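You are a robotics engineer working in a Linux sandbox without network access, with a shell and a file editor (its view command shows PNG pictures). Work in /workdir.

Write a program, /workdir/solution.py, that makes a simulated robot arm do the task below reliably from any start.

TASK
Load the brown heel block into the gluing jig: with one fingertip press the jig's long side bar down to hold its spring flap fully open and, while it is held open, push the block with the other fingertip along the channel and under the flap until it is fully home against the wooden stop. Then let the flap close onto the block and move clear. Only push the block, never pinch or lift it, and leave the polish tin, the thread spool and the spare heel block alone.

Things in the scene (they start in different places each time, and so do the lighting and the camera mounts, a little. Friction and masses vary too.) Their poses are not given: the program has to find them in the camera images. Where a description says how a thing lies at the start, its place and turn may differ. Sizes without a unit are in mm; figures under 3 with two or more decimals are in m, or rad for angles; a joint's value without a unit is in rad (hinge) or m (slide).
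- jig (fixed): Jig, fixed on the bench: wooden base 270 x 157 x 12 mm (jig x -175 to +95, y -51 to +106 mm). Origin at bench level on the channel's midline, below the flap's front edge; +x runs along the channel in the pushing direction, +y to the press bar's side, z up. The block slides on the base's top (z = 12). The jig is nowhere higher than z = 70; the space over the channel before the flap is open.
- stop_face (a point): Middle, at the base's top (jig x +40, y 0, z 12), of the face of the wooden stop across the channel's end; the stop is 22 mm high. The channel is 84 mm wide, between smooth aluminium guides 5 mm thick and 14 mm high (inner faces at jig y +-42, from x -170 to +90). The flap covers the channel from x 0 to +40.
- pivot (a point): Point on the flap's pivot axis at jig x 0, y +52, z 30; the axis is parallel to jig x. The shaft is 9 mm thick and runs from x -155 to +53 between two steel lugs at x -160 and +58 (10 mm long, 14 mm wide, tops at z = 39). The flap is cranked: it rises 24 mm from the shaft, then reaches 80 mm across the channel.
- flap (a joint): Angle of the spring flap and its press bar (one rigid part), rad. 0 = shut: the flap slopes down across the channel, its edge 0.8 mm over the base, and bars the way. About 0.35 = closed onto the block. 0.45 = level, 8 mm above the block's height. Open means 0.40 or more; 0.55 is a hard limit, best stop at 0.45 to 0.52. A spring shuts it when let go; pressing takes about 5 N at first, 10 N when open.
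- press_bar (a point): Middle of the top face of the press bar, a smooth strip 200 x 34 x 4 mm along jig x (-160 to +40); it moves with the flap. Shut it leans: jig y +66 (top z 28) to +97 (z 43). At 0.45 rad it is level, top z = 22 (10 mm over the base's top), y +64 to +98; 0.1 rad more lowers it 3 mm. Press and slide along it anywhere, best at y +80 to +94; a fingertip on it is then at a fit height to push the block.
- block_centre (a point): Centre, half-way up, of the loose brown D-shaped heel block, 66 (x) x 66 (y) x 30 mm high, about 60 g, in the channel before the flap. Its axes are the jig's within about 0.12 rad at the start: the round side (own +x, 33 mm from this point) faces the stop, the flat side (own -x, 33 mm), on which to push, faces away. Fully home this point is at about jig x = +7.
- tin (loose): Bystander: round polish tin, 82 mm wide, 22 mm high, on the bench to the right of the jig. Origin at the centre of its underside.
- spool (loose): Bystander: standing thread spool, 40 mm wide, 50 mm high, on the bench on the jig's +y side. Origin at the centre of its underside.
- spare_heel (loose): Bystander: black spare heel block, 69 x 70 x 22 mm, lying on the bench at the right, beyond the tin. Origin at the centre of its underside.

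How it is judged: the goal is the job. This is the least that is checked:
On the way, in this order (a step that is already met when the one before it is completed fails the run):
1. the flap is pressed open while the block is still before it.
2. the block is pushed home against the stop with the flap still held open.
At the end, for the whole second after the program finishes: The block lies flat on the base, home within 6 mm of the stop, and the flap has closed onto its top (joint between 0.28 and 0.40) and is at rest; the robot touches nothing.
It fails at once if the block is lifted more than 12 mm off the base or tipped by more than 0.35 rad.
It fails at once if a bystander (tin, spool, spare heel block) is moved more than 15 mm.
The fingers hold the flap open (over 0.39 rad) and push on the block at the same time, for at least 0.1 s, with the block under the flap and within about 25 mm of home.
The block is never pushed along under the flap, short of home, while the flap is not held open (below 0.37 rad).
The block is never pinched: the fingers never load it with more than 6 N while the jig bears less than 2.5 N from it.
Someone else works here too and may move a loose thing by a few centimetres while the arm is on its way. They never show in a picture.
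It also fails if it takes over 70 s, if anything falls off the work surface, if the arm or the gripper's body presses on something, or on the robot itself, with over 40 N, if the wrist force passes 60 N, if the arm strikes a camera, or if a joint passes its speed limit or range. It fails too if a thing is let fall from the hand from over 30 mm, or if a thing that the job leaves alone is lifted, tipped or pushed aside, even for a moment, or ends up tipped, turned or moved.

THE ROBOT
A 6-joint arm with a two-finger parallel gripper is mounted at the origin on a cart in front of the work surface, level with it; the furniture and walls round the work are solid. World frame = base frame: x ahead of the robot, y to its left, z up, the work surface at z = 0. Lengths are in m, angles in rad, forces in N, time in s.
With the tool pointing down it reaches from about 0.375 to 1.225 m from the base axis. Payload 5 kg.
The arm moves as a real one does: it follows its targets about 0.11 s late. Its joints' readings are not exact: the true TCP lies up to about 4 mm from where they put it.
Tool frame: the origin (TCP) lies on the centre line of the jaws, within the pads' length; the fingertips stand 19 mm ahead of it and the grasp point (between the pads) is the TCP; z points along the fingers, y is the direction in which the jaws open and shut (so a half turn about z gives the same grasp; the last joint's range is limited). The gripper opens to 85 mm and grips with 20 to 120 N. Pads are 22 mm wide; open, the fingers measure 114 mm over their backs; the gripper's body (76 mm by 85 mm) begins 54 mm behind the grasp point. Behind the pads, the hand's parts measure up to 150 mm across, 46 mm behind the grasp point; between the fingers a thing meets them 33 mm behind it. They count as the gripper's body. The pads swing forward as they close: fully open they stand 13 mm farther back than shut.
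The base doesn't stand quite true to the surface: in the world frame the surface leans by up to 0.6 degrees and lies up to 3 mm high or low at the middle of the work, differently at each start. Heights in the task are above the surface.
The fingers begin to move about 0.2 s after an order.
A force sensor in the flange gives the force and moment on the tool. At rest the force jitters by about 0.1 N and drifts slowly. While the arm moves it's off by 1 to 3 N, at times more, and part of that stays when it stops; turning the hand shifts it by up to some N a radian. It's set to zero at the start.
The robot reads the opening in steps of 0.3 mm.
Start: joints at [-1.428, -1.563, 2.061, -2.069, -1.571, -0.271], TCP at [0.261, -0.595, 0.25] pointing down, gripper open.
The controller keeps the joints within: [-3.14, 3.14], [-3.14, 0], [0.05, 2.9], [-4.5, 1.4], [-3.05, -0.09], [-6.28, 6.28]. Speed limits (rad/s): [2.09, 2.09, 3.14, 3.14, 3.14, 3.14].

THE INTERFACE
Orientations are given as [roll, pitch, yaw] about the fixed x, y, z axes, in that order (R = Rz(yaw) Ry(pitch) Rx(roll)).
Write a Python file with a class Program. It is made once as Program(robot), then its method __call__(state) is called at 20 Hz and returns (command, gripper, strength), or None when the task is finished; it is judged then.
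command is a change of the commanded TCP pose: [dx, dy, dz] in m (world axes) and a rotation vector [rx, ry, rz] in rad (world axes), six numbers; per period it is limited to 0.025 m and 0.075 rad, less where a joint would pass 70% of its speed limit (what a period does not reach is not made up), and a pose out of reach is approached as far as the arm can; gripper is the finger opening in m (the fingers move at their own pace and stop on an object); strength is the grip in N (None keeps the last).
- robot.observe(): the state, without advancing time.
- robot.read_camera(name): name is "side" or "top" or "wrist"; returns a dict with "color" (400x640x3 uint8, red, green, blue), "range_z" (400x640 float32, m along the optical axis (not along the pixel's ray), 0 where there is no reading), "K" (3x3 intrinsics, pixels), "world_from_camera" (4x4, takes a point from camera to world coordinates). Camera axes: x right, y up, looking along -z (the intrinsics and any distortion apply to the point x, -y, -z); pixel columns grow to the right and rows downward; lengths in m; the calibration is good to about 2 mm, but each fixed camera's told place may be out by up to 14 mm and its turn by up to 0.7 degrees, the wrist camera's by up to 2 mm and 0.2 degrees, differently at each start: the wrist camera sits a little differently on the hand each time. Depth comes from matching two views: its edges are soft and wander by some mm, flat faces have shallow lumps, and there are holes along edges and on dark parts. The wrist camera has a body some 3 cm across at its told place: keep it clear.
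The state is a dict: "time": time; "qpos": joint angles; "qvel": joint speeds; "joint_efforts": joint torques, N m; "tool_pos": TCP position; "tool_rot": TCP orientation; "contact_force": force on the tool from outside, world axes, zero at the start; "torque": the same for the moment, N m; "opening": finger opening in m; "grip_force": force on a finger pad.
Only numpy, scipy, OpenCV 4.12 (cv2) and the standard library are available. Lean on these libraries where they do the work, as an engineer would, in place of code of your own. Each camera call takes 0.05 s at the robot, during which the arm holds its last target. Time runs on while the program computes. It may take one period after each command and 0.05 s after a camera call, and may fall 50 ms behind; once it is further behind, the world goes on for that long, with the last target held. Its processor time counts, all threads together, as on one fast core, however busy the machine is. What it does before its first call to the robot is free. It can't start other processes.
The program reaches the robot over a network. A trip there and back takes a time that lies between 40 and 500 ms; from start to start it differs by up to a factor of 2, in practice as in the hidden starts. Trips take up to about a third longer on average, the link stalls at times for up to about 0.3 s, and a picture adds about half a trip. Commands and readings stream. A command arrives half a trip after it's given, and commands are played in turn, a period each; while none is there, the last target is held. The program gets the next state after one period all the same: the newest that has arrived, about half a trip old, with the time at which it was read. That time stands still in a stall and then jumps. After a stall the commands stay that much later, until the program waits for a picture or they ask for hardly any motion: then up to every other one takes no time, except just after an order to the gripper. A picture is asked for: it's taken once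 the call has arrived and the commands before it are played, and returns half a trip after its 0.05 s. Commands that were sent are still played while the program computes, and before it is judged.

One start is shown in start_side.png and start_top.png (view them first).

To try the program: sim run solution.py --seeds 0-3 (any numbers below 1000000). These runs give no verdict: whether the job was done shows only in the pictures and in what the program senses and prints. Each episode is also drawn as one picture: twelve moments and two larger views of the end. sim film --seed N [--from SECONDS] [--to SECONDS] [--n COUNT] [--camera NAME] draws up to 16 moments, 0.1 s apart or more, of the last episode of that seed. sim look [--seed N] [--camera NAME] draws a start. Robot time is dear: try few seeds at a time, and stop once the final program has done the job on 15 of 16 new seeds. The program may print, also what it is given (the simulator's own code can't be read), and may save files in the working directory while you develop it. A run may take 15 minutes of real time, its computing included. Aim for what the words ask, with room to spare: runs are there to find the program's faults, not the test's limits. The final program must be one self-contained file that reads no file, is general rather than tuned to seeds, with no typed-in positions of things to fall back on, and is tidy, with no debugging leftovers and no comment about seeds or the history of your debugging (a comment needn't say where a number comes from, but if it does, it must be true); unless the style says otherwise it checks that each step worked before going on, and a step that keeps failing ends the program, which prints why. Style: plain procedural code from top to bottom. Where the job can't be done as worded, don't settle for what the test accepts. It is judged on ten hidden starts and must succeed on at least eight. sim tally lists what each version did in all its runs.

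View /workdir/start_side.png

View /workdir/start_top.png

```bash
cd /workdir; ls -la; sim --help; sim run --help; sim look --help; sim film --help; nproc; python3 -c "import matplotlib"
```

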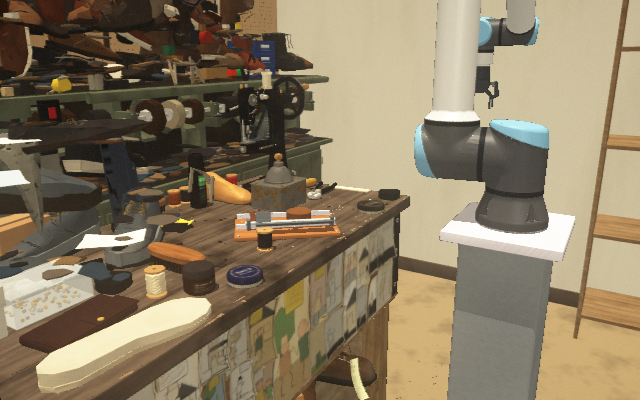

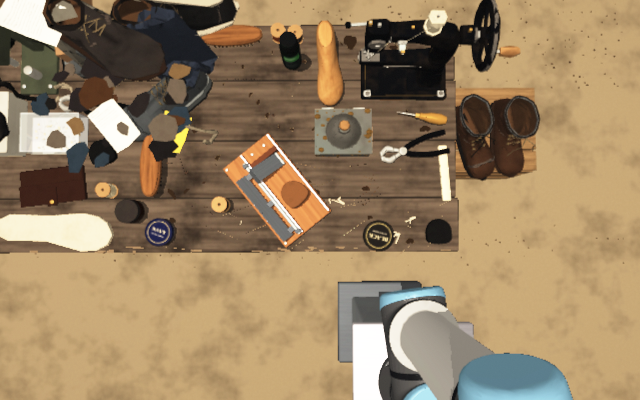

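```text
total 740
drwxr-xr-x  3 agent agent   4096 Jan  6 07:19 .
drwxr-xr-x 23 root  root    4096 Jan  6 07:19 ..
drwxr-xr-x  2 agent agent   4096 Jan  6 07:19 pics
-rw-r--r--  1 agent agent 410128 Jan  1  1970 start_side.png
-rw-r--r--  1 agent agent 330218 Jan  1  1970 start_top.png
usage: sim [-h] {run,look,film,tally} ...

positional arguments:
  {run,look,film,tally}

options:
  -h, --help            show this help message and exit
usage: sim run [-h] [--seeds SEEDS] [--film] program

positional arguments:
  program

options:
  -h, --help     show this help message and exit
  --seeds SEEDS
  --film
usage: sim look [-h] [--seed SEED] [--camera CAMERA]

options:
  -h, --help       show this help message and exit
  --seed SEED
  --camera CAMERA
usage: sim film [-h] [--seed SEED] [--from START] [--to STOP] [--n N]
                [--camera CAMERA]

options:
  -h, --help       show this help message and exit
  --seed SEED
  --from START
  --to STOP
  --n N
  --camera CAMERA
4
Traceback (most recent call last):
  File "<string>", line 1, in <module>
    import matplotlib
ModuleNotFoundError: No module named 'matplotlib'
```

```bash
cd /workdir; for s in 1 2 3 4 5 6; do sim look --seed $s --camera top; done; sim look --seed 1 --camera wrist; ls pics; sim tally
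```

```text
picture: /workdir/pics/look_1.png
picture: /workdir/pics/look_2.png
picture: /workdir/pics/look_3.png
picture: /workdir/pics/look_4.png
picture: /workdir/pics/look_5.png
picture: /workdir/pics/look_6.png
picture: /workdir/pics/look_7.png
look_1.png
look_2.png
look_3.png
look_4.png
look_5.png
look_6.png
look_7.png
no runs yet
```

```bash
cd /workdir; python3 -c "
import cv2,numpy as np
im=[cv2.imread(f'pics/look_{i}.png') for i in range(1,8)]
print([i.shape for i in im])
cv2.imwrite('m.png',np.vstack([np.hstack(im[0:2]),np.hstack(im[2:4]),np.hstack(im[4:6])]))
a=cv2.imread('start_top.png')[120:260,200:350]
cv2.imwrite('z.png',cv2.resize(a,None,fx=6,fy=6,interpolation=cv2.INTER_CUBIC))
"
```

View /workdir/m.png

View /workdir/z.png

View /workdir/pics/look_7.png

```text
[(400, 640, 3), (400, 640, 3), (400, 640, 3), (400, 640, 3), (400, 640, 3), (400, 640, 3), (400, 640, 3)]
```

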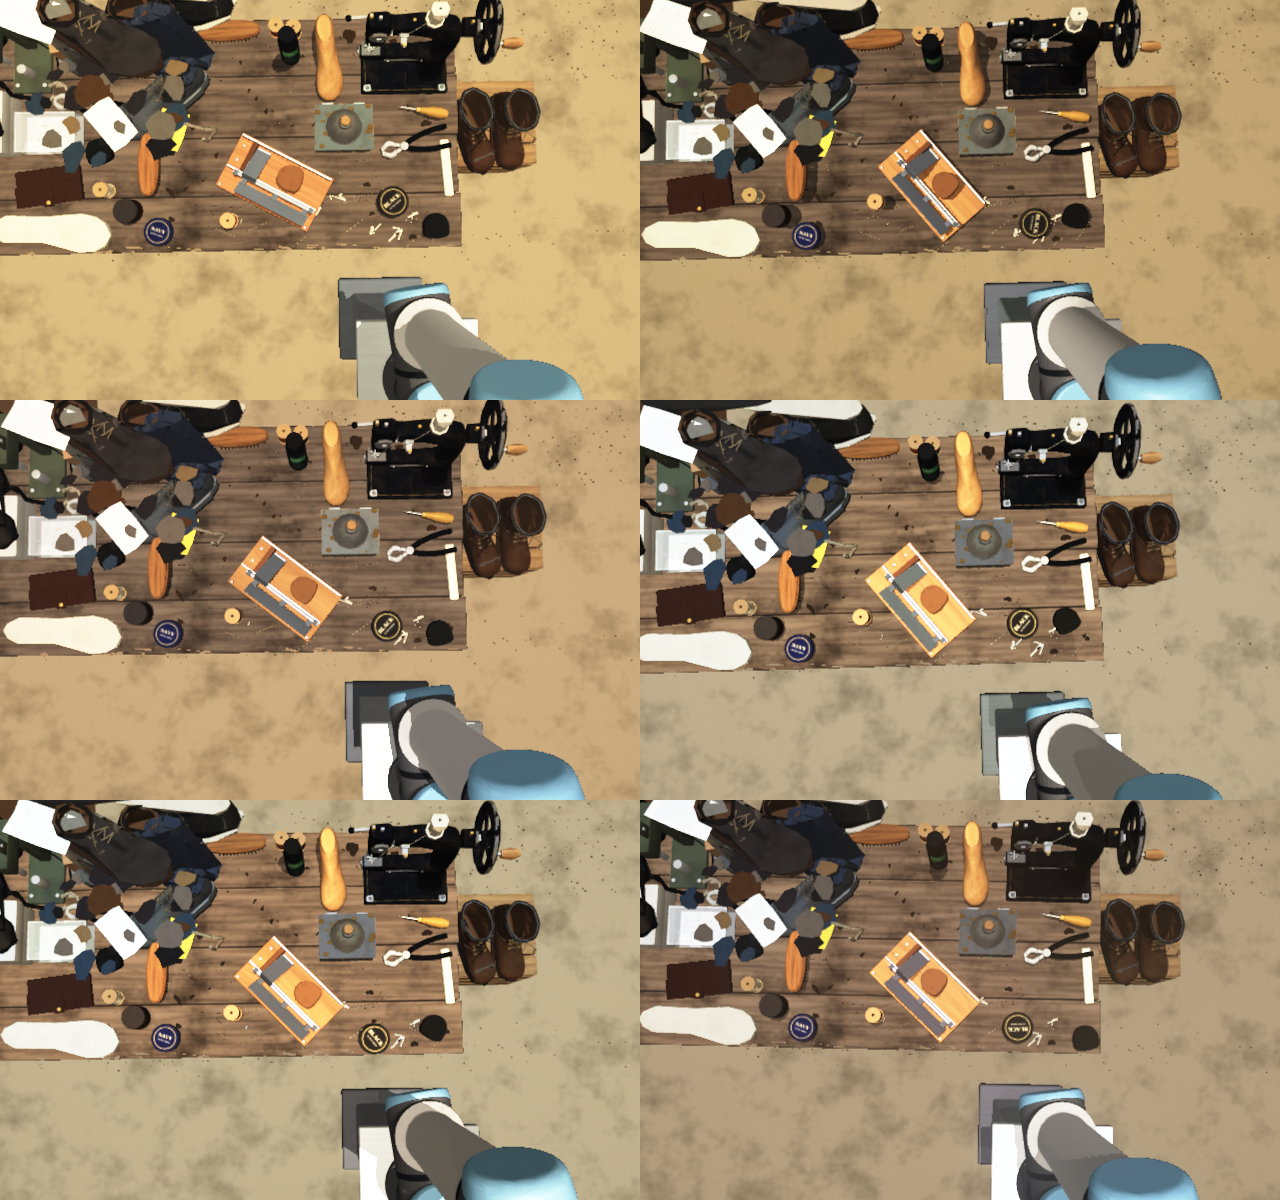

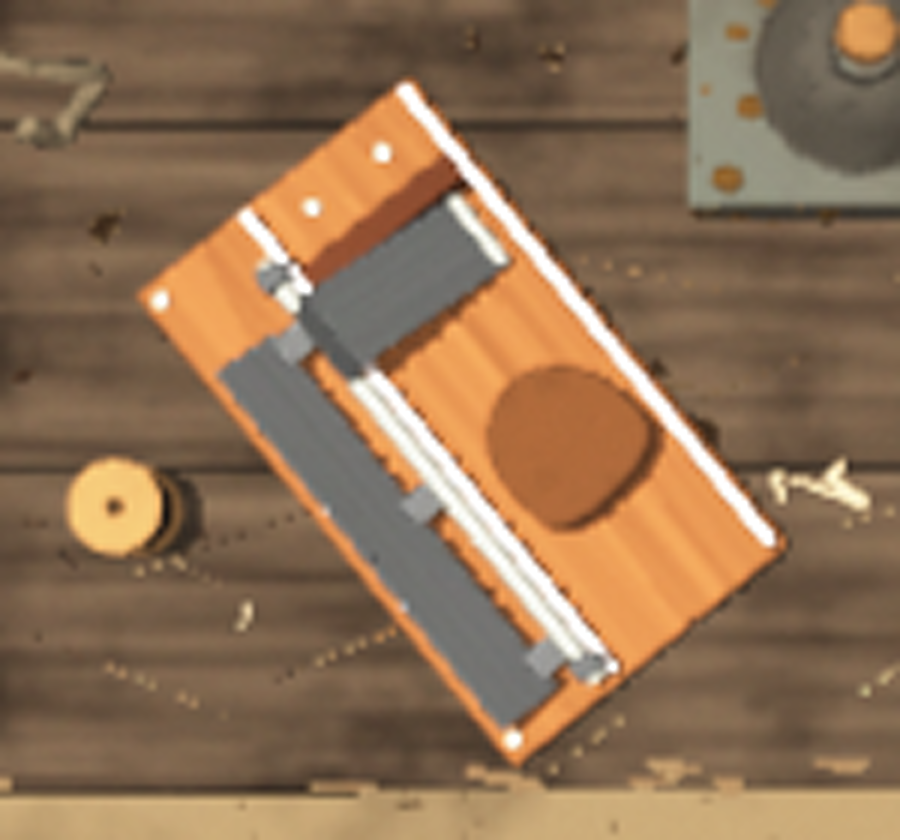

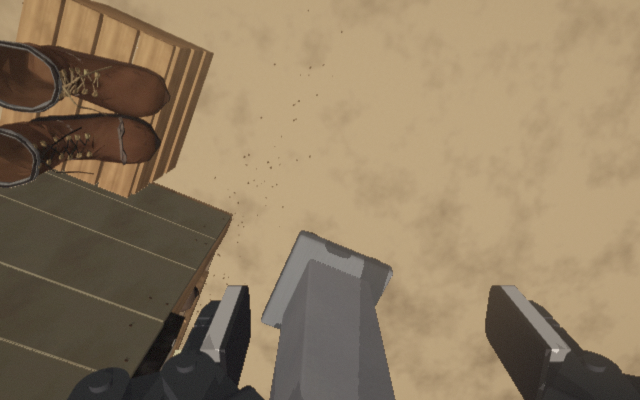

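```bash
cd /workdir; mkdir -p dev data; cat > dev/grab.py <<'E'
import numpy as np,pickle,time,os
class Program:
    def __init__(s,r): s.r=r
    def __call__(s,st):
        d={n:s.r.read_camera(n) for n in("top","side","wrist")}; d['st']=st
        n=len([f for f in os.listdir('/workdir/data') if f.startswith('g')])
        pickle.dump(d,open('/workdir/data/g%d.pkl'%int(abs(d['top']['world_from_camera'][0,3])*1e6),'wb'))
        np.set_printoptions(precision=4,suppress=True)
        print(st); print(s.r.observe()['time'])
        for n in("top","wrist"): print(d[n]['K'],d[n]['world_from_camera'],d[n].keys())
        return None
E
sim run dev/grab.py --seeds 0-2; ls data
```

```text
seed 0: ran (1.77 s)
  peaks (forces smoothed over 0.04 s; joint_speed as a share of its limit): {'wrist_N': 0.05, 'joint_speed': 0.0}
  printed:
    {'time': 0.0, 'qpos': array([-1.428 , -1.5633,  2.0612, -2.0688, -1.5708, -0.271 ]), 'qvel': array([ 0.0004, -0.0003, -0.0007, -0.0004, -0.0004,  0.0001]), 'joint_efforts': array([ -0.1963, -41.7541, -41.5778,  -4.1444,  -0.0087,   0.0021]), 'tool_pos': array([ 0.2614, -0.5952,  0.2503]), 'tool_rot': array([ 3.1416, -0.0001, -1.157 ]), 'contact_force': array([0., 0., 0.]), 'torque': array([-0.    , -0.0004,  0.0003]), 'grip_force': 0.0, 'opening': 0.085408}
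    0.4417
    [[515.8976   0.     326.2068]
     [  0.     515.8976 198.1528]
     [  0.       0.       1.    ]] [[-0.003   0.9976 -0.0686  0.4134]
     [-1.     -0.0033 -0.0044  0.2505]
     [-0.0046  0.0686  0.9976  1.3715]
     [ 0.      0.      0.      1.    ]] dict_keys(['color', 'range_z', 'K', 'world_from_camera'])
    [[411.6212   0.     321.5051]
     [  0.     411.6212 203.6488]
     [  0.       0.       1.    ]] [[-0.9157  0.381   0.1276  0.3103]
     [-0.4018 -0.8685 -0.2903 -0.6615]
     [ 0.0002 -0.317   0.9484  0.3727]
     [ 0.      0.      0.      1.    ]] dict_keys(['color', 'range_z', 'K', 'world_from_camera'])
seed 1: ran (1.68 s)
  peaks (forces smoothed over 0.04 s; joint_speed as a share of its limit): {'wrist_N': 0.03, 'joint_speed': 0.0}
  printed:
    {'time': 0.0, 'qpos': array([-1.428 , -1.5633,  2.0612, -2.0688, -1.5708, -0.271 ]), 'qvel': array([-0.0003,  0.0001, -0.0007, -0.0002,  0.0006,  0.0005]), 'joint_efforts': array([  0.3427, -42.128 , -41.4637,  -4.1336,   0.0154,   0.005 ]), 'tool_pos': array([ 0.2614, -0.5952,  0.2503]), 'tool_rot': array([ 3.1416, -0.0001, -1.157 ]), 'contact_force': array([0., 0., 0.]), 'torque': array([0.0051, 0.0034, 0.0019]), 'grip_force': 0.0, 'opening': 0.085408}
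    0.3583
    [[515.8976   0.     326.2068]
     [  0.     515.8976 198.1528]
     [  0.       0.       1.    ]] [[-0.019   0.9991 -0.0366  0.4143]
     [-0.9998 -0.019   0.0018  0.2512]
     [ 0.0011  0.0367  0.9993  1.3584]
     [ 0.      0.      0.      1.    ]] dict_keys(['color', 'range_z', 'K', 'world_from_camera'])
    [[411.6212   0.     321.5051]
     [  0.     411.6212 203.6488]
     [  0.       0.       1.    ]] [[-0.9157  0.381   0.1276  0.3103]
     [-0.4018 -0.8685 -0.2903 -0.6615]
     [ 0.0002 -0.317   0.9484  0.3727]
     [ 0.      0.      0.      1.    ]] dict_keys(['color', 'range_z', 'K', 'world_from_camera'])
seed 2: ran (1.67 s)
  peaks (forces smoothed over 0.04 s; joint_speed as a share of its limit): {'wrist_N': 0.04, 'joint_speed': 0.0}
  printed:
    {'time': 0.0, 'qpos': array([-1.428 , -1.5633,  2.0612, -2.0688, -1.5708, -0.271 ]), 'qvel': array([ 0.0002, -0.0003,  0.0007, -0.0005,  0.0012, -0.0006]), 'joint_efforts': array([ -0.3238, -41.6846, -41.6022,  -4.1468,  -0.0127,  -0.0039]), 'tool_pos': array([ 0.2614, -0.5952,  0.2503]), 'tool_rot': array([ 3.1416, -0.0001, -1.157 ]), 'contact_force': array([0., 0., 0.]), 'torque': array([-0.0001,  0.0007,  0.0006]), 'grip_force': 0.0, 'opening': 0.085408}
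    0.35
    [[515.8976   0.     326.2068]
     [  0.     515.8976 198.1528]
     [  0.       0.       1.    ]] [[-0.0306  0.9969 -0.0719  0.3939]
     [-0.9994 -0.0316 -0.0118  0.2294]
     [-0.014   0.0715  0.9973  1.3949]
     [ 0.      0.      0.      1.    ]] dict_keys(['color', 'range_z', 'K', 'world_from_camera'])
    [[411.6212   0.     321.5051]
     [  0.     411.6212 203.6488]
     [  0.       0.       1.    ]] [[-0.9157  0.381   0.1276  0.3103]
     [-0.4018 -0.8685 -0.2903 -0.6615]
     [ 0.0002 -0.317   0.9484  0.3727]
     [ 0.      0.      0.      1.    ]] dict_keys(['color', 'range_z', 'K', 'world_from_camera'])
3 run
g393853.pkl
g413378.pkl
g414267.pkl
```

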